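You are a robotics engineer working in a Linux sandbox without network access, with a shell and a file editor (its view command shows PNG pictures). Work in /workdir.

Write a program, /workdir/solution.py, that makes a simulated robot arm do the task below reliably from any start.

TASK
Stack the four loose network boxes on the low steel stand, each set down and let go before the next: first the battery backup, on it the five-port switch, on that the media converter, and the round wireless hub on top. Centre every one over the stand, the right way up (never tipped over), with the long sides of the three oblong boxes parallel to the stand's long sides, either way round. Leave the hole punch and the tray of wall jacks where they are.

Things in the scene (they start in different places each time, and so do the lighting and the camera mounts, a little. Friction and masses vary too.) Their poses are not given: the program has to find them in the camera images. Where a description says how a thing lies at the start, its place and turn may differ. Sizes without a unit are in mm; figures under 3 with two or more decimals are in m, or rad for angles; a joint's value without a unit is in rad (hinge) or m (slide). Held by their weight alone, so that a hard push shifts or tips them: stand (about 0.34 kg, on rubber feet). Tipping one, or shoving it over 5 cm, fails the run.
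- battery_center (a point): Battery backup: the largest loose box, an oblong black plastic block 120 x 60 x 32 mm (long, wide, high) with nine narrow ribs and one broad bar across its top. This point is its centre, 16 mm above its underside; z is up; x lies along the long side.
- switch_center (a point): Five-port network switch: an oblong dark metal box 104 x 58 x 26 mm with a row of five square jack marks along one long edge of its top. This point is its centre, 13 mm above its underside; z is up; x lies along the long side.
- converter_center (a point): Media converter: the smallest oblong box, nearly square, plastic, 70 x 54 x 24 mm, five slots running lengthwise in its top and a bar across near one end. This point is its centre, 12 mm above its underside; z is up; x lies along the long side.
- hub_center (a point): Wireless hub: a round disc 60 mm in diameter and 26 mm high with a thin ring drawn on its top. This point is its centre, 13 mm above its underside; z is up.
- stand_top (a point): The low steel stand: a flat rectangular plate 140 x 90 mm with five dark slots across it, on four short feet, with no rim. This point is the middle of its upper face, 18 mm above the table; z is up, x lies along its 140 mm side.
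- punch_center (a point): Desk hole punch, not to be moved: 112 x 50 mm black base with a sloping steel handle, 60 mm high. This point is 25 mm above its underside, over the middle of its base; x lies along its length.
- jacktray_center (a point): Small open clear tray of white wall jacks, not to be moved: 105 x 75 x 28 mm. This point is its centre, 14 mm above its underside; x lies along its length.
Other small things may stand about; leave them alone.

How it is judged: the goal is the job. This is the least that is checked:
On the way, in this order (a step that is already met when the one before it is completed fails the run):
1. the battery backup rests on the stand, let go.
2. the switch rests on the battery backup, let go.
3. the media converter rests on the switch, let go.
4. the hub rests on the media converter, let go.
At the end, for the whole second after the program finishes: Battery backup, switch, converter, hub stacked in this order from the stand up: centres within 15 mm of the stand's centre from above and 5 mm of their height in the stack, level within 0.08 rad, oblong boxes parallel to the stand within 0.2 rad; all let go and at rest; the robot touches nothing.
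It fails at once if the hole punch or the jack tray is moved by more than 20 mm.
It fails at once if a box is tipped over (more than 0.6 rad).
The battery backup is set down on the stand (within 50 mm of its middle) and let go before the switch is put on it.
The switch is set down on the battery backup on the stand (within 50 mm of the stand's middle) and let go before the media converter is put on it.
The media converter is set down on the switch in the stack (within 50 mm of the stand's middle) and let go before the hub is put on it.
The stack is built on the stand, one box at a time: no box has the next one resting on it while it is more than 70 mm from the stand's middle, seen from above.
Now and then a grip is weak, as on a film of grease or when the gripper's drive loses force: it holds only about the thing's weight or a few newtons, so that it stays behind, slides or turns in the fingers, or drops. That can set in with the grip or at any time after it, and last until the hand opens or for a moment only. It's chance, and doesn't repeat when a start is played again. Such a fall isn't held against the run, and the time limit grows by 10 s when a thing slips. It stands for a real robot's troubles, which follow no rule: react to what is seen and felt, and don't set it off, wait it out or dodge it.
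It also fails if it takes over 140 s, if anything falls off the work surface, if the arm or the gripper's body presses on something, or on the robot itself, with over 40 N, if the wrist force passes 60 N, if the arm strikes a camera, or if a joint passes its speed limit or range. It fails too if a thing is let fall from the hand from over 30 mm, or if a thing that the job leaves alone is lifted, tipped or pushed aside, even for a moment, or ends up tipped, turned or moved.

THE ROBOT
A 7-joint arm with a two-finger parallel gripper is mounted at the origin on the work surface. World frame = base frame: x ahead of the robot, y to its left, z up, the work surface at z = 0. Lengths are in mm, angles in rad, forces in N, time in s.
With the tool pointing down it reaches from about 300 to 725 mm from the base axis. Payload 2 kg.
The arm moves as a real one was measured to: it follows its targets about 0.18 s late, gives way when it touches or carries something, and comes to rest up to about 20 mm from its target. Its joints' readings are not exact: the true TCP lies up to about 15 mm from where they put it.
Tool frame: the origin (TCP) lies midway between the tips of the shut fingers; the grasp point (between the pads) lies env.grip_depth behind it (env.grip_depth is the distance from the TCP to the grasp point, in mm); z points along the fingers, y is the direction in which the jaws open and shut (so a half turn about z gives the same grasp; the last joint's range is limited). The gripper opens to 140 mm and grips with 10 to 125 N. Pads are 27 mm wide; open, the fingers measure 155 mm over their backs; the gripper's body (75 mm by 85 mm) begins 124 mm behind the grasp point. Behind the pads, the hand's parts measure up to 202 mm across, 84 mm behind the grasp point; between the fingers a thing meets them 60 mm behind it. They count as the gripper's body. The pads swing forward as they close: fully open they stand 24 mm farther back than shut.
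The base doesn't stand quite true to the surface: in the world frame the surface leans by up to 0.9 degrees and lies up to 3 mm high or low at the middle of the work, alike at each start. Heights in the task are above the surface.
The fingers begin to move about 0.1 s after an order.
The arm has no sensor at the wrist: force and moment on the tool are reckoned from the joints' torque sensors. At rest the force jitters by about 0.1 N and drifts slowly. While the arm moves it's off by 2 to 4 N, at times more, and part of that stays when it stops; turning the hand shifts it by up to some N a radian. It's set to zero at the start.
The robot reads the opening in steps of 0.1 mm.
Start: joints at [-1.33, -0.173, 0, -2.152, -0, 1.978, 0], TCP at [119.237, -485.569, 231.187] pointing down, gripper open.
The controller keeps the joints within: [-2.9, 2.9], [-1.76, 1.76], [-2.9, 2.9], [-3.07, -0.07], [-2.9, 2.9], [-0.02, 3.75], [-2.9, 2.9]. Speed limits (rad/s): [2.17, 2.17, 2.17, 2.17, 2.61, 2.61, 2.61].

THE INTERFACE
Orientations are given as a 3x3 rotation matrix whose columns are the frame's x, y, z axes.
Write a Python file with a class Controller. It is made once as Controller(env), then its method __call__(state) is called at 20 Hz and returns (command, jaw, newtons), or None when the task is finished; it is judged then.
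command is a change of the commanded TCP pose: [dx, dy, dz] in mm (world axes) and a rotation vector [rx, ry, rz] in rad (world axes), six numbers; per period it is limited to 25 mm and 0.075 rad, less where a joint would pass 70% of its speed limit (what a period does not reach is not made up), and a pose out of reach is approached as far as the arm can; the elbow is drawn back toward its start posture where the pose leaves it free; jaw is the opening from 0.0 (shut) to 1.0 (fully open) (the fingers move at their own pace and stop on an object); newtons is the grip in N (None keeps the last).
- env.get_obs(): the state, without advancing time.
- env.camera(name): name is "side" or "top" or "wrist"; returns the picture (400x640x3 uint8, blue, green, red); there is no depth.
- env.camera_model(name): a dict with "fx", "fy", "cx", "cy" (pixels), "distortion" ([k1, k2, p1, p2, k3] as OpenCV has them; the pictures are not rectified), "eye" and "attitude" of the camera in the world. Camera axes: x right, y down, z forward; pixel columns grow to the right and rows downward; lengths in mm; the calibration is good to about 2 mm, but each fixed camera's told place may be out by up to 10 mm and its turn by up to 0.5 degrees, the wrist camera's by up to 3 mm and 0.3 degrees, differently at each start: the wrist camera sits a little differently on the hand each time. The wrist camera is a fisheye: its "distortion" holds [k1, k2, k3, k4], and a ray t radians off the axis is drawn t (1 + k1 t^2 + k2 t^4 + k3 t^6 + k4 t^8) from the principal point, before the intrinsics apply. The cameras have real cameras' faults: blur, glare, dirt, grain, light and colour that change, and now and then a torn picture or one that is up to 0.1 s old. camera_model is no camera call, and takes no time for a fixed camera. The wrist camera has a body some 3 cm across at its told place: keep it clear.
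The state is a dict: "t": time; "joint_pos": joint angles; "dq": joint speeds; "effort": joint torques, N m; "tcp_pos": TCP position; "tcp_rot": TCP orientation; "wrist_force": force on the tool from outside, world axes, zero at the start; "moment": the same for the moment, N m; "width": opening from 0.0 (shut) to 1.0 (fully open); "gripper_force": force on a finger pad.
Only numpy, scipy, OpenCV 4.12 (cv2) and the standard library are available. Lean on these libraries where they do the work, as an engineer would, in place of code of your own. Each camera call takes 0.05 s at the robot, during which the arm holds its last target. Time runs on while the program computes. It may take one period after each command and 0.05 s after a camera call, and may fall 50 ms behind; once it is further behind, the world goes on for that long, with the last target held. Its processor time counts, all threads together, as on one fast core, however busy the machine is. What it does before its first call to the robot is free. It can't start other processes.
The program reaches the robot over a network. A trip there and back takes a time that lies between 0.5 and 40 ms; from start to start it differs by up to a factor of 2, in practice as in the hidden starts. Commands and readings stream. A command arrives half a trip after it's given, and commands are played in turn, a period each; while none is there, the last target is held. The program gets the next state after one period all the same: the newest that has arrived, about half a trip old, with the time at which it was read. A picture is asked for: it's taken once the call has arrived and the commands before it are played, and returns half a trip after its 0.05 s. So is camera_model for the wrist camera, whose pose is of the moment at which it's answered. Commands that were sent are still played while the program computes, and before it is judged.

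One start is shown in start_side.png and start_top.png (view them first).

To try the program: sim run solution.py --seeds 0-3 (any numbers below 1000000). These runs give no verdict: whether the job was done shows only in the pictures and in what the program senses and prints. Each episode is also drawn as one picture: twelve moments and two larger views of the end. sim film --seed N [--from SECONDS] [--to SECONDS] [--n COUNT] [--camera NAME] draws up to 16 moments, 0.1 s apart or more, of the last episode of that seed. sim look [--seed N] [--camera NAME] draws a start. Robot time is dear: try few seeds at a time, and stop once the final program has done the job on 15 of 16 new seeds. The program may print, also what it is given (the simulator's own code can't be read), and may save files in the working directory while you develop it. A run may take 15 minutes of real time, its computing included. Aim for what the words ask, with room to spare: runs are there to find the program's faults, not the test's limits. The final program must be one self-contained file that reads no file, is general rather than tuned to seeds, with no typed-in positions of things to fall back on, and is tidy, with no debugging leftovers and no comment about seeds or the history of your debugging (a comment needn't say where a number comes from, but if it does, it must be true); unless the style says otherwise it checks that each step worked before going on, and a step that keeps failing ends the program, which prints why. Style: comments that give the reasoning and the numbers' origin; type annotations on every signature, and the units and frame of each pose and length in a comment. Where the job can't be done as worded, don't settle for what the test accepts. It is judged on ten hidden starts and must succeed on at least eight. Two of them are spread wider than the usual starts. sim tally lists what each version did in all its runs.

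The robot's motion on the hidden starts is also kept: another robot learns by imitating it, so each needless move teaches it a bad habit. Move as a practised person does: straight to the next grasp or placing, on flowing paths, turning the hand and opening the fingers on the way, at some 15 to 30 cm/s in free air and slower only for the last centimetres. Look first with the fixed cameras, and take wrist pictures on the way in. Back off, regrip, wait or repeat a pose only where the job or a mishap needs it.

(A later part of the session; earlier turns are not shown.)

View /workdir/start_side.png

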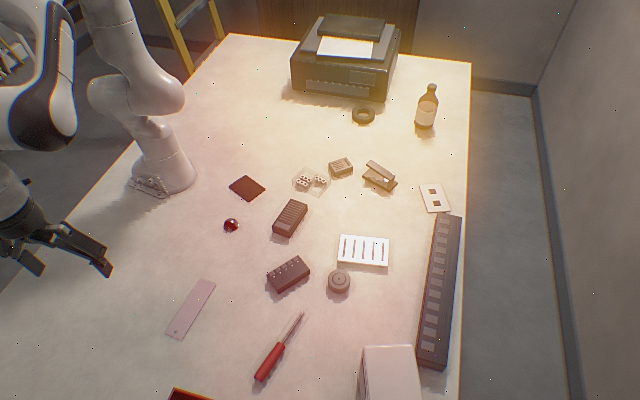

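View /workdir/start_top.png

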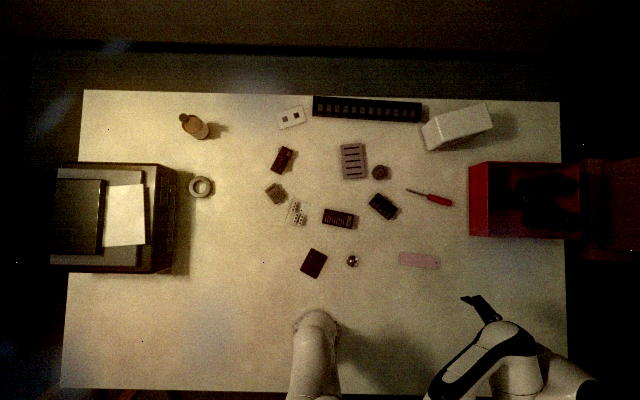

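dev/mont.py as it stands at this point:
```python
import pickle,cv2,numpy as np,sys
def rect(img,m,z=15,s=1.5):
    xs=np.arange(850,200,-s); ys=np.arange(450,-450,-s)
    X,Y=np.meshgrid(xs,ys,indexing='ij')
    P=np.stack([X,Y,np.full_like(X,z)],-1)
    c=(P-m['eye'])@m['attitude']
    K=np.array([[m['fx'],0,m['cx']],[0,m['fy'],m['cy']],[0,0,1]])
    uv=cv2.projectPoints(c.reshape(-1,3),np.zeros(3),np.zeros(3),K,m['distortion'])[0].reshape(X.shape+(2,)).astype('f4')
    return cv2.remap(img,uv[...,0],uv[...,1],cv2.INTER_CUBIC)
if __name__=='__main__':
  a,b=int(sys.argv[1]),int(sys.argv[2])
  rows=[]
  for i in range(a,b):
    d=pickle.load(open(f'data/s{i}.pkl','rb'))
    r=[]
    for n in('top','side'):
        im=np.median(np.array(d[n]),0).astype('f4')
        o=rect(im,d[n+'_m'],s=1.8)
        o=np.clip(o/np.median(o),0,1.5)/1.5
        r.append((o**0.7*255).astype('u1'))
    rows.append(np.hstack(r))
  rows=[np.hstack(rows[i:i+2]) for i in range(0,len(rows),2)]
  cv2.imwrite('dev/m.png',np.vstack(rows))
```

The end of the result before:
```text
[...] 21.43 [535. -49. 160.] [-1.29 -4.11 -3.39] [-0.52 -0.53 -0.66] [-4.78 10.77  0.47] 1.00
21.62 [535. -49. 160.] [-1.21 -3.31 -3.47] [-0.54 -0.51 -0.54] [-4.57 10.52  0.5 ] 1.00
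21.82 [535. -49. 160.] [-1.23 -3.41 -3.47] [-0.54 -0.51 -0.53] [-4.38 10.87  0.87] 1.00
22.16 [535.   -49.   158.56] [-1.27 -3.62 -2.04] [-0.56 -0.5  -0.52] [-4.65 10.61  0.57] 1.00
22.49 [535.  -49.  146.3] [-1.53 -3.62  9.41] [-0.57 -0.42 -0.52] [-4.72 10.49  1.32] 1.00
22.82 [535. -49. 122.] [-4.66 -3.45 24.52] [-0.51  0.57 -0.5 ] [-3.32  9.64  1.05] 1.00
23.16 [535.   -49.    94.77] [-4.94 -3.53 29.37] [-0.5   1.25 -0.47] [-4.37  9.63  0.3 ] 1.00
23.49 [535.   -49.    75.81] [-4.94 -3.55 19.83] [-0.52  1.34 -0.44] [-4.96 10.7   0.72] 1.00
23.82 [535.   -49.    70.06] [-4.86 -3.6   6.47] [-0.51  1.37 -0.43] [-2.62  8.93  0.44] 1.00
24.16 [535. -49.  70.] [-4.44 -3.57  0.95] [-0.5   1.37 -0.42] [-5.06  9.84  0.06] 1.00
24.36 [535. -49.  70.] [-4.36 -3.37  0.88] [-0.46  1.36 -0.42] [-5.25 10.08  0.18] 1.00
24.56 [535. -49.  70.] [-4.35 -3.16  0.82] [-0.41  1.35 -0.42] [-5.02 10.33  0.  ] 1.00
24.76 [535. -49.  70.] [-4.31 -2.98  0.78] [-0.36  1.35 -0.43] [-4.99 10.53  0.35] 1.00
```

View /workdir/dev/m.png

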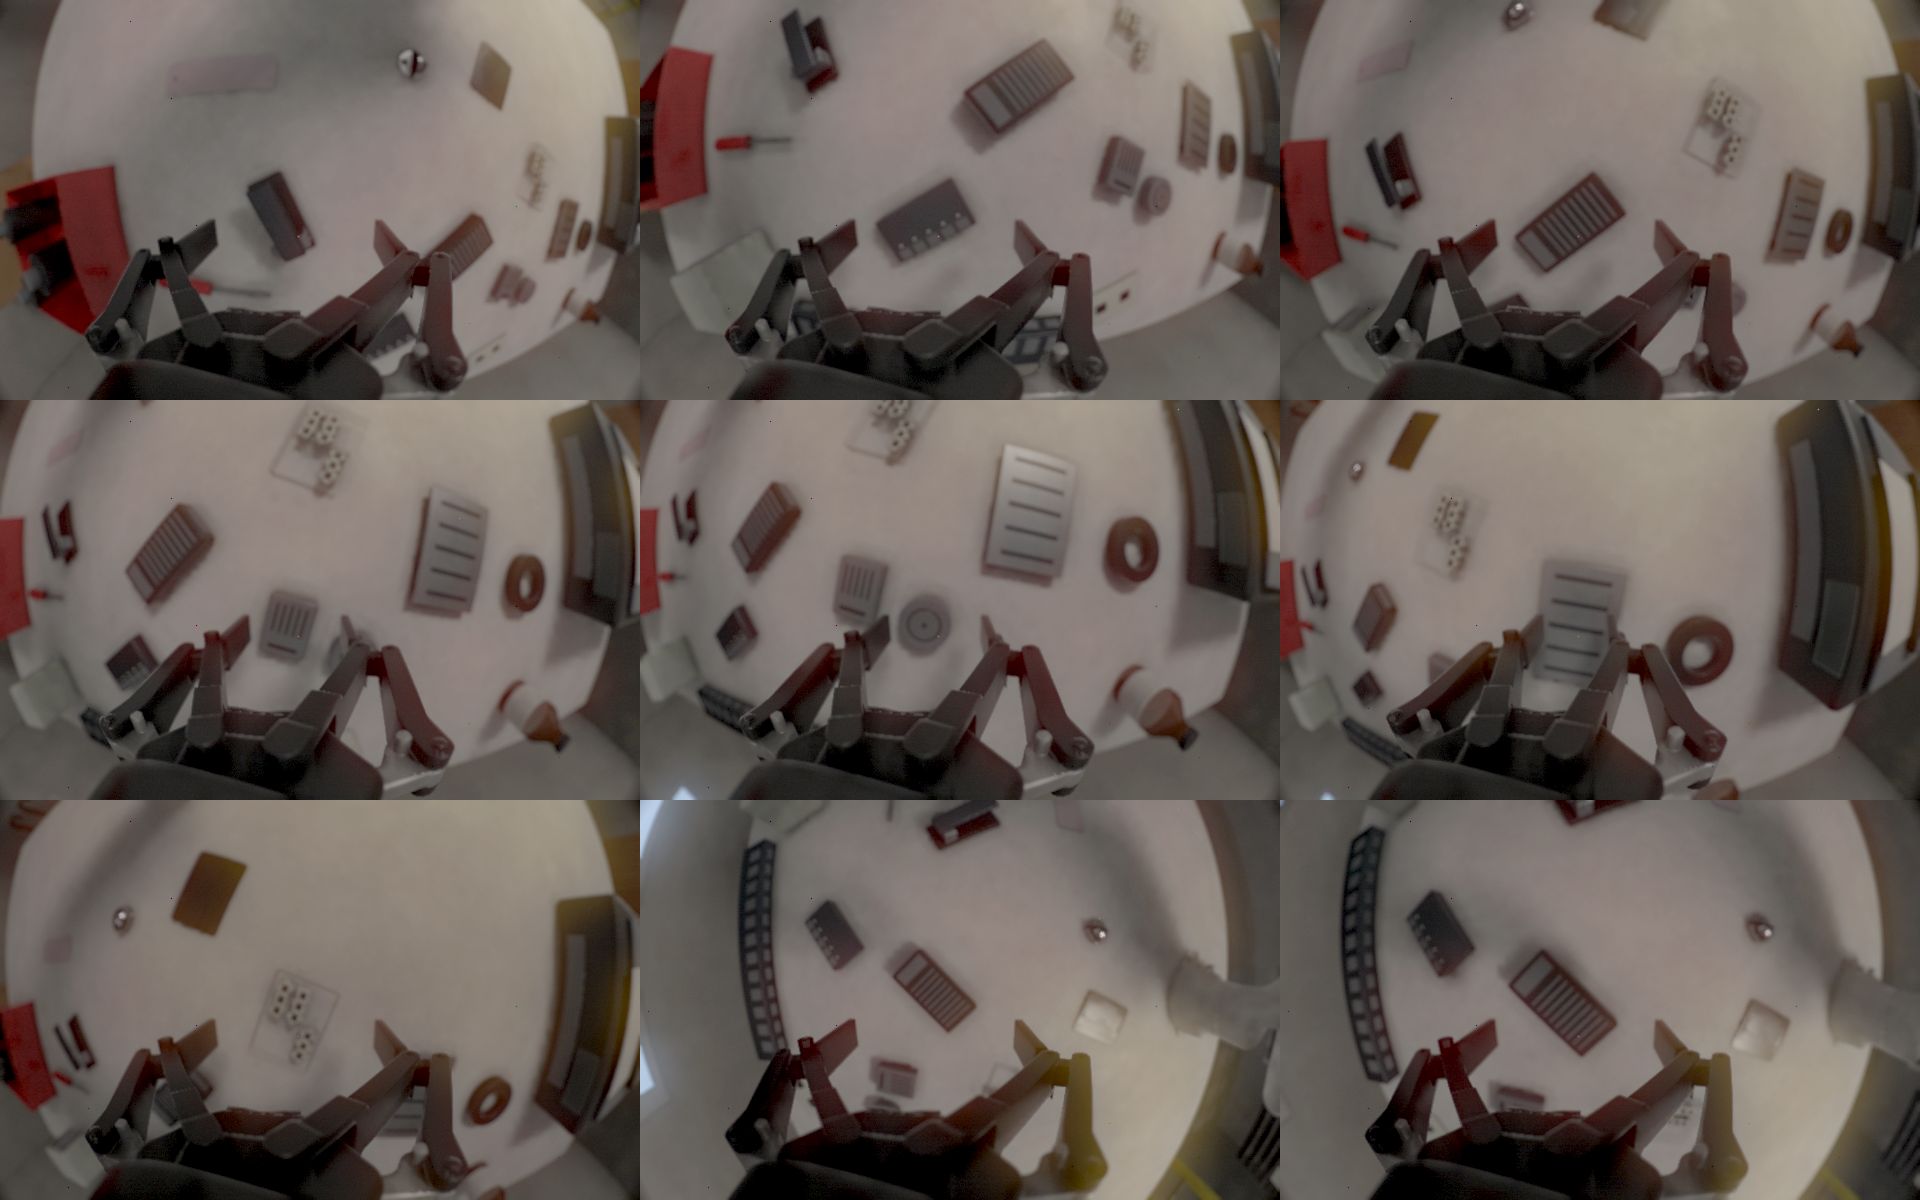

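```bash
cd /workdir; cat > dev/a2.py <<'E'
import pickle,numpy as np,cv2
log,pics=pickle.load(open('data/survey.pkl','rb'))
d=pickle.load(open('data/s1.pkl','rb'))
def proj(m,P):
    c=((P-m['eye'])@m['attitude']).reshape(-1,1,3)
    K=np.array([[m['fx'],0,m['cx']],[0,m['fy'],m['cy']],[0,0,1]])
    f=cv2.fisheye.projectPoints if len(m['distortion'])==4 else cv2.projectPoints
    return f(c,np.zeros(3),np.zeros(3),K,m['distortion'])[0].reshape(P.shape[:-1]+(2,)).astype('f4')
def crop(im,m,x,y,z,a,s=.4,n=220):
    u,v=np.meshgrid(np.arange(-n,n)*s,-np.arange(-n,n)*s)
    P=np.stack([x+u*np.cos(a)-v*np.sin(a),y+u*np.sin(a)+v*np.cos(a),u*0+z],-1)
    uv=proj(m,P); o=cv2.remap(im.astype('f4'),uv[...,0],uv[...,1],cv2.INTER_CUBIC).mean(-1)
    lo,hi=np.percentile(o,[.5,99.5]); return (np.clip((o-lo)/(hi-lo),0,1)**.7*255).astype('u1')
if __name__=='__main__':
  W={t:(im,m) for t,im,m,*_ in pics}
  rows=[]
  for t,t2,x,y,z,a in [('battery','switch',535,-49,32,-.92),('switch','b3',693,-155,26,-1.1),('conv','hub',621,99,24,-.2),('hub','hub',665,180,26,0),('stand','hub',531,293,18,-.12)]:
    rows.append(np.vstack([crop(*W[t],x,y,z,a),crop(*W[t2],x,y,z,a),crop(np.mean(d['side'],0),d['side_m'],x,y,z,a)]))
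  cv2.imwrite('dev/m.png',np.hstack(rows))
E
python3 dev/a2.py
```

View /workdir/dev/m.png

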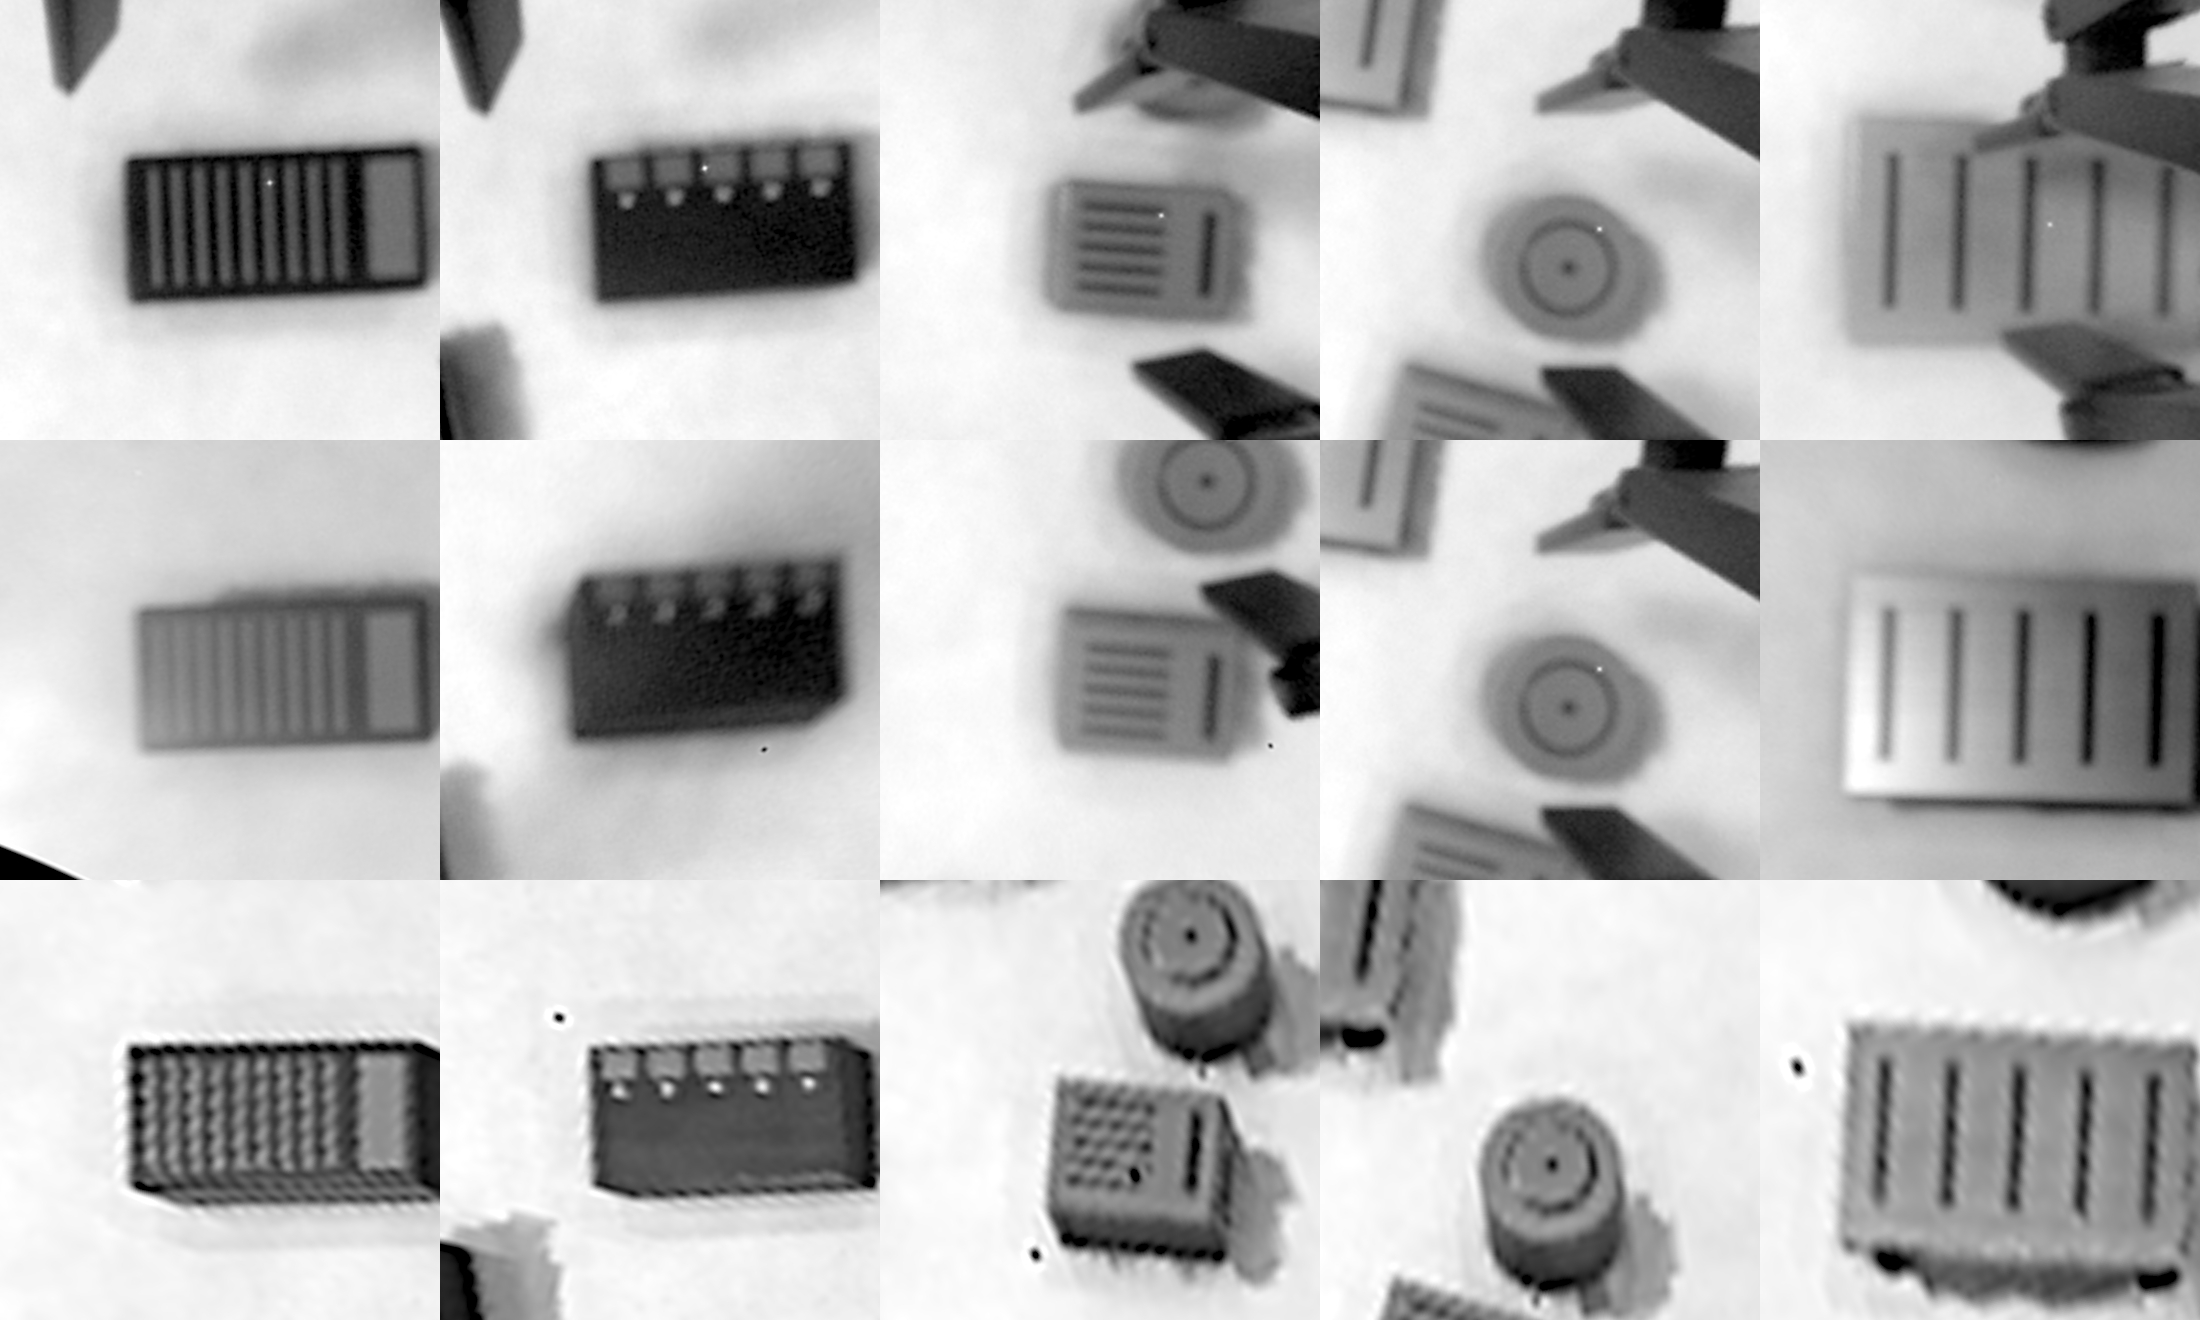

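```bash
cd /workdir; cat > dev/vis.py <<'E'
from __future__ import annotations

from dataclasses import dataclass, field
from typing import Any, Generator, Iterable, Optional, Sequence

import cv2
import numpy as np
from scipy.spatial.transform import Rotation

cv2.setNumThreads(1)  # all threads are charged together, so more of them gain nothing

Array = np.ndarray


# ---------------------------------------------------------------- geometry

@dataclass
class Pose:
    """A frame given in a parent frame: origin in mm, and its axes as columns."""
    pos: Array
    rot: Array

    def __matmul__(self, other: Pose) -> Pose:
        return Pose(self.apply(other.pos), self.rot @ other.rot)

    def apply(self, points: Array) -> Array:
        """Points (mm) from this frame into the parent frame."""
        return points @ self.rot.T + self.pos

    def inverse(self) -> Pose:
        return Pose(-self.pos @ self.rot, self.rot.T)

    @property
    def yaw(self) -> float:
        """Heading of the x axis about the parent's z axis, rad."""
        return float(np.arctan2(self.rot[1, 0], self.rot[0, 0]))

    @property
    def tilt(self) -> float:
        """Angle between this z axis and the parent's, rad."""
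        return float(np.arccos(np.clip(self.rot[2, 2], -1.0, 1.0)))


def turn(vector: Sequence[float]) -> Array:
    """Rotation matrix of a rotation vector (rad)."""
    return cv2.Rodrigues(np.asarray(vector, float))[0]


def level(pos: Sequence[float], yaw: float) -> Pose:
    """An upright pose at pos (mm, world) with the heading yaw (rad)."""
    return Pose(np.array(pos, float), turn([0.0, 0.0, yaw]))


def wrap(angle: float, period: float = 2 * np.pi) -> float:
    """The angle (rad) of least size among those that differ by whole periods."""
    return (angle + period / 2) % period - period / 2


def rectangle(x: float, y: float, length: float, width: float) -> Array:
    """Corners of a rectangle centred on (x, y), its length along x; all in mm."""
    return np.array([[1, 1], [-1, 1], [-1, -1], [1, -1]]) * [length / 2, width / 2] + [x, y]


def circle(x: float, y: float, radius: float) -> Array:
    """A polygon for a circle centred on (x, y); all in mm."""
    angles = np.linspace(0, 2 * np.pi, 40, endpoint=False)
    return np.c_[np.cos(angles), np.sin(angles)] * radius + [x, y]


# ---------------------------------------------------------------- the things

@dataclass(eq=False)
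class Shape:
    """A thing's look. Its frame is at the middle of its top face: x along its length, z up; mm."""
    name: str
    length: float
    width: float
    height: float
    marks: list[tuple[Array, float]]  # polygons drawn on the top, and how much lighter they are
    shade: float                      # how much lighter than the table the body usually is
    yaw_period: float                 # rad after which the marks repeat; 0 for a disc
    wall: float = 0.0

    @property
    def outline(self) -> Array:
        if self.yaw_period:
            return rectangle(0, 0, self.length, self.width)
        return circle(0, 0, self.width / 2)


BATTERY = Shape("battery backup", 120, 60, 32,
                [(rectangle(-48.6 + 9.25 * i, 0, 4.5, 49), 0.5) for i in range(9)]
                + [(rectangle(46, 0, 20, 48), 0.5)], -1.0, 2 * np.pi)
SWITCH = Shape("switch", 104, 58, 26,
               [(rectangle(19.4 * i, 21, 13.5, 12), 0.5) for i in range(-2, 3)]
               + [(circle(19.4 * i, 10.5, 2.5), 1.0) for i in range(-2, 3)], -1.0, 2 * np.pi)
CONVERTER = Shape("media converter", 70, 54, 24,
                  [(rectangle(-11, 8.2 * i, 33, 3), -0.8) for i in range(-2, 3)]
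                  + [(rectangle(24, 0, 5, 34), -1.0)], -0.7, 2 * np.pi)
HUB = Shape("hub", 60, 60, 26,
            [(circle(0, 0, 19.3), -1.0), (circle(0, 0, 17.3), 0.0), (circle(0, 0, 2.5), -1.0)], -0.7, 0.0)
STAND = Shape("stand", 140, 90, 18,
              [(rectangle(27 * i, 0, 4.5, 62), -1.0) for i in range(-2, 3)], -0.1, np.pi, 4.0)
BOXES = (BATTERY, SWITCH, CONVERTER, HUB)


# ---------------------------------------------------------------- pictures

class View:
    """One picture, as log brightness, with the camera's lens and pose (mm, world)."""

    def __init__(self, picture: Array, lens: dict[str, Any], pose: Optional[Pose] = None) -> None:
        grey = picture.astype(np.float32).mean(axis=2)
        median = cv2.medianBlur(grey, 3)
        # A dead or hot pixel is far from all its neighbours; a thin mark has like neighbours.
        ring = np.ones((3, 3), np.uint8)
        ring[1, 1] = 0
        speck = (grey > cv2.dilate(grey, ring) + 25) | (grey < cv2.erode(grey, ring) - 25)
        self.image = np.log(np.where(speck, median, grey) + 12.0)
        self.lens = lens
        self.pose = pose or Pose(np.array(lens["eye"], float), np.array(lens["attitude"], float))
        self.fisheye = len(lens["distortion"]) == 4
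        self.clear = np.ones(grey.shape, np.float32)  # 0 where the hand hides the scene

    def project(self, points: Array) -> Array:
        """Pixels of points (mm, world). Written out because OpenCV's projections also
        work out Jacobians, which makes them too slow for whole grids."""
        local = ((points - self.pose.pos) @ self.pose.rot).astype(np.float32)
        x, y, z = local[..., 0], local[..., 1], local[..., 2]
        k = [float(c) for c in self.lens["distortion"]]
        if self.fisheye:
            radius = np.sqrt(x * x + y * y) + 1e-6
            t = np.arctan2(radius, z)
            s = t * t
            gain = t * (1 + s * (k[0] + s * (k[1] + s * (k[2] + s * k[3])))) / radius
            u, v = x * gain, y * gain
        else:
            x, y = x / z, y / z
            s = x * x + y * y
            gain = 1 + s * (k[0] + s * (k[1] + s * k[4]))
            u = x * gain + 2 * k[2] * x * y + k[3] * (s + 2 * x * x)
            v = y * gain + 2 * k[3] * x * y + k[2] * (s + 2 * y * y)
        return np.stack([u * self.lens["fx"] + self.lens["cx"],
                         v * self.lens["fy"] + self.lens["cy"]], axis=-1).astype(np.float32)

    def sample(self, points: Array) -> tuple[Array, Array]:
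        """The picture at a grid of points (mm, world), and where it can be trusted."""
        pixels = self.project(points)
        return (cv2.remap(self.image, pixels, None, cv2.INTER_CUBIC, borderMode=cv2.BORDER_REPLICATE),
                cv2.remap(self.clear, pixels, None, cv2.INTER_NEAREST))

    def footprint(self, point: Array) -> float:
        """The size in mm of a pixel at a point (mm, world)."""
        return float(np.linalg.norm(point - self.pose.pos) / self.lens["fx"])


class Grid:
    """Points spaced `step` apart in a frame's xy plane, centred on its origin; mm."""

    def __init__(self, half_x: float, half_y: float, step: float) -> None:
        self.step = step
        self.half = np.ceil(np.array([half_x, half_y]) / step).astype(int)
        self.x, self.y = np.meshgrid(*[np.arange(-n, n + 1, dtype=np.float32) * step for n in self.half])
        self.points = np.stack([self.x, self.y, 0 * self.x], axis=-1)

    def draw(self, polygons: Iterable[tuple[Array, float]]) -> Array:
        """Paints convex polygons (mm) with their values; oversampled, for true edges."""
        fine = 6
        canvas = np.zeros(np.array(self.x.shape) * fine, np.float32)
        for corners, value in polygons:
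            cells = (corners / self.step + self.half + 0.5) * fine - 0.5
            cv2.fillConvexPoly(canvas, np.round(cells * 16).astype(np.int32), value, shift=4)
        return cv2.resize(canvas, self.x.shape[::-1], interpolation=cv2.INTER_AREA)

    def blur(self, image: Array, sigma: float) -> Array:
        """Gaussian blur; sigma in mm."""
        return cv2.GaussianBlur(image, (0, 0), sigma / self.step, borderType=cv2.BORDER_REPLICATE)

    def detail(self, image: Array, sigma: float) -> Array:
        """What is finer than sigma (mm): drops shading, soft shadows and glare."""
        return image - self.blur(image, sigma)


DETAIL = 4.0


@dataclass
class Match:
    pose: Pose
    score: float


def search(view: View, shape: Shape, centre: Pose, reach: Sequence[float], yaws: Sequence[float], step: float = 2.0):
    radius = np.hypot(shape.length, shape.width) / 2 + 6
    small = Grid(radius, radius, step)
    area = Grid(reach[0] + radius, reach[1] + radius, step)
    image, clear = view.sample(centre.apply(area.points))
    image = area.detail(area.blur(image, 1.2), DETAIL) * clear
    image /= np.sqrt(area.blur(image * image, 6.0) + 0.012 ** 2)
    look = small.draw([(shape.outline, shape.shade)]) + small.draw(shape.marks)
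    look = small.detail(small.blur(look, np.hypot(1.2, 0.6 * view.footprint(centre.pos))), DETAIL)
    look /= np.sqrt(small.blur(look * look, 6.0) + 0.02 ** 2)
    look /= np.sum(look*look)
    middle = tuple(map(float, small.half))
    scores = np.array([cv2.matchTemplate(image, cv2.warpAffine(
        look, cv2.getRotationMatrix2D(middle, -np.degrees(yaw), 1.0), look.shape), cv2.TM_CCORR) for yaw in yaws])
    return scores
E
cat > dev/t1.py <<'E'
import sys,pickle,time; sys.path.insert(0,'dev')
from vis import *
from scipy import ndimage
from mont import rect
np.set_printoptions(precision=2,suppress=True,linewidth=200)
out=[]
for sd in range(20):
    d=pickle.load(open(f'data/s{sd}.pkl','rb'))
    V=[View(np.median(d[n],0),d[n+'_m']) for n in('top','side')]
    t=time.process_time(); s=f'{sd:2d} '
    im=rect(d['side'][0],d['side_m'],25,1.8)
    for sh in BOXES+(STAND,):
        yaws=np.arange(0,max(sh.yaw_period,.01)-1e-6,np.pi/18)
        c=level([530,0,sh.height],0)
        S=[search(v,sh,c,(260,520),yaws) for v in V]
        D=[np.array([cv2.dilate(a,np.ones((11,11))) for a in x]) for x in S]
        T=np.maximum(D[0]+S[1],D[1]*0-1)
        B=T.max(0); A=T.argmax(0); s+='| '+sh.name[:3]
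        for k in range(2):
            j,i=np.unravel_index(B.argmax(),B.shape); a=A[j,i]
            x,y=530+2*(i-B.shape[1]//2),2*(j-B.shape[0]//2)
            s+=' %.2f(%.2f %.2f)'%(B[j,i],D[0][a,j,i],S[1][a,j,i])
            cv2.circle(B,(int(i),int(j)),25,-1,-1)
            P=level([x,y,0],yaws[a]).apply(np.c_[sh.outline,0*sh.outline[:,0]])
            px=np.c_[(450-P[:,1])/1.8,(850-P[:,0])/1.8].astype('i4')
            if k==0:
                cv2.polylines(im,[px],True,(0,255,0)); cv2.putText(im,sh.name[:3],tuple(map(int,px.mean(0))),0,.5,(0,0,255),2)
    print(s,'%.2f'%(time.process_time()-t)); out.append(im)
cv2.imwrite('dev/m.png',np.vstack([np.hstack(out[i:i+4]) for i in range(0,20,4)]))
E
python3 dev/t1.py
```

View /workdir/dev/m.png

```text
 0 | bat 0.85(0.57 0.28) 0.62(0.38 0.24)| swi 0.82(0.42 0.40) 0.79(0.41 0.39)| med 0.66(0.34 0.32) 0.62(0.32 0.29)| hub 0.68(0.44 0.25) 0.47(0.22 0.24)| sta 1.38(0.77 0.62) 0.91(0.50 0.42) 1.53
 1 | bat 1.15(0.80 0.35) 0.79(0.53 0.27)| swi 1.11(0.74 0.37) 0.88(0.55 0.33)| med 0.65(0.55 0.10) 0.63(0.34 0.29)| hub 0.62(0.53 0.09) 0.46(0.29 0.17)| sta 1.18(0.84 0.34) 0.79(0.19 0.60) 1.40
 2 | bat 0.84(0.42 0.43) 0.71(0.37 0.34)| swi 0.87(0.50 0.37) 0.78(0.42 0.36)| med 0.82(0.55 0.27) 0.71(0.39 0.32)| hub 0.89(0.52 0.37) 0.48(0.29 0.18)| sta 1.39(0.84 0.55) 0.89(0.54 0.35) 1.05
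 3 | bat 1.01(0.59 0.42) 0.72(0.42 0.30)| swi 1.20(0.71 0.49) 0.71(0.39 0.32)| med 0.67(0.33 0.34) 0.66(0.29 0.36)| hub 0.81(0.44 0.37) 0.54(0.34 0.20)| sta 1.33(0.70 0.63) 0.83(0.43 0.40) 1.02
 4 | bat 1.41(0.81 0.60) 0.76(0.47 0.29)| swi 1.22(0.77 0.45) 0.90(0.55 0.36)| med 1.04(0.60 0.44) 0.72(0.40 0.32)| hub 1.13(0.68 0.45) 0.52(0.33 0.19)| sta 1.53(0.87 0.66) 1.06(0.60 0.47) 0.99
 5 | bat 1.01(0.68 0.32) 0.73(0.40 0.33)| swi 0.93(0.76 0.17) 0.79(0.48 0.31)| med 0.87(0.54 0.33) 0.76(0.41 0.35)| hub 0.91(0.60 0.31) 0.49(0.31 0.18)| sta 1.47(0.85 0.63) 0.92(0.49 0.43) 0.97
 6 | bat 0.68(0.36 0.32) 0.66(0.46 0.21)| swi 1.07(0.62 0.45) 0.78(0.33 0.44)| med 0.99(0.51 0.48) 0.72(0.38 0.34)| hub 1.08(0.60 0.48) 0.54(0.27 0.26)| sta 1.42(0.82 0.60) 0.96(0.58 0.38) 1.03
 7 | bat 1.30(0.78 0.52) 0.72(0.37 0.35)| swi 1.21(0.78 0.42) 0.90(0.41 0.49)| med 0.92(0.49 0.43) 0.79(0.41 0.39)| hub 1.07(0.60 0.47) 0.46(0.28 0.18)| sta 1.53(0.70 0.82) 1.07(0.48 0.59) 0.96
 8 | bat 0.91(0.26 0.65) 0.57(0.31 0.25)| swi 0.79(0.29 0.50) 0.65(0.44 0.21)| med 0.60(0.19 0.41) 0.58(0.34 0.24)| hub 0.65(0.15 0.50) 0.44(0.31 0.13)| sta 1.23(0.64 0.58) 0.82(0.40 0.42) 0.97
 9 | bat 0.68(0.56 0.12) 0.64(0.28 0.36)| swi 0.81(0.43 0.38) 0.79(0.62 0.18)| med 0.81(0.41 0.40) 0.62(0.27 0.35)| hub 0.49(0.43 0.06) 0.47(0.24 0.23)| sta 1.36(0.71 0.65) 0.90(0.49 0.40) 1.01
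10 | bat 1.43(0.72 0.71) 0.68(0.40 0.28)| swi 0.89(0.70 0.19) 0.78(0.43 0.35)| med 0.75(0.42 0.33) 0.70(0.47 0.23)| hub 0.85(0.48 0.38) 0.56(0.32 0.25)| sta 1.16(0.63 0.53) 0.74(0.38 0.37) 0.99
11 | bat 1.19(0.70 0.49) 0.66(0.24 0.42)| swi 1.36(0.82 0.54) 0.94(0.53 0.41)| med 0.69(0.39 0.29) 0.68(0.31 0.37)| hub 0.98(0.52 0.46) 0.45(0.17 0.28)| sta 1.61(0.80 0.81) 1.01(0.51 0.50) 1.08
12 | bat 1.08(0.59 0.49) 0.64(0.40 0.24)| swi 1.18(0.68 0.50) 0.68(0.43 0.25)| med 1.00(0.51 0.49) 0.76(0.41 0.36)| hub 0.95(0.45 0.50) 0.51(0.25 0.25)| sta 1.39(0.57 0.82) 0.85(0.37 0.49) 1.42
13 | bat 0.85(0.27 0.58) 0.63(0.36 0.28)| swi 0.80(0.46 0.34) 0.72(0.39 0.34)| med 0.69(0.48 0.21) 0.68(0.29 0.39)| hub 0.71(0.37 0.34) 0.55(0.28 0.27)| sta 1.21(0.60 0.61) 0.91(0.31 0.60) 1.12
14 | bat 0.82(0.51 0.31) 0.59(0.33 0.26)| swi 0.93(0.68 0.26) 0.66(0.35 0.31)| med 0.83(0.66 0.18) 0.67(0.28 0.39)| hub 0.60(0.50 0.10) 0.59(0.30 0.29)| sta 1.39(0.60 0.78) 0.89(0.41 0.48) 1.08
15 | bat 1.29(0.74 0.55) 0.53(0.29 0.24)| swi 0.98(0.57 0.41) 0.81(0.44 0.37)| med 1.02(0.67 0.35) 0.70(0.31 0.39)| hub 1.09(0.59 0.50) 0.49(0.27 0.22)| sta 1.38(0.64 0.74) 0.89(0.40 0.49) 1.12
16 | bat 0.91(0.49 0.41) 0.64(0.26 0.39)| swi 1.17(0.73 0.45) 0.67(0.35 0.32)| med 0.67(0.44 0.23) 0.65(0.37 0.28)| hub 0.83(0.48 0.35) 0.48(0.25 0.24)| sta 1.64(0.88 0.77) 1.06(0.59 0.47) 0.99
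17 | bat 1.19(0.85 0.34) 0.56(0.41 0.14)| swi 1.03(0.37 0.67) 0.93(0.56 0.37)| med 0.78(0.57 0.21) 0.77(0.39 0.38)| hub 0.82(0.64 0.18) 0.43(0.26 0.17)| sta 1.30(0.63 0.67) 0.85(0.42 0.43) 1.00
18 | bat 1.31(0.71 0.60) 0.68(0.36 0.32)| swi 1.04(0.62 0.42) 0.82(0.48 0.35)| med 0.89(0.50 0.38) 0.71(0.44 0.28)| hub 1.15(0.61 0.54) 0.51(0.23 0.29)| sta 1.31(0.65 0.66) 0.91(0.45 0.46) 0.99
19 | bat 0.76(0.47 0.29) 0.52(0.25 0.26)| swi 0.97(0.43 0.54) 0.71(0.44 0.28)| med 0.83(0.57 0.27) 0.71(0.41 0.30)| hub 0.91(0.55 0.36) 0.49(0.33 0.16)| sta 1.45(0.69 0.76) 0.93(0.42 0.51) 1.01
```

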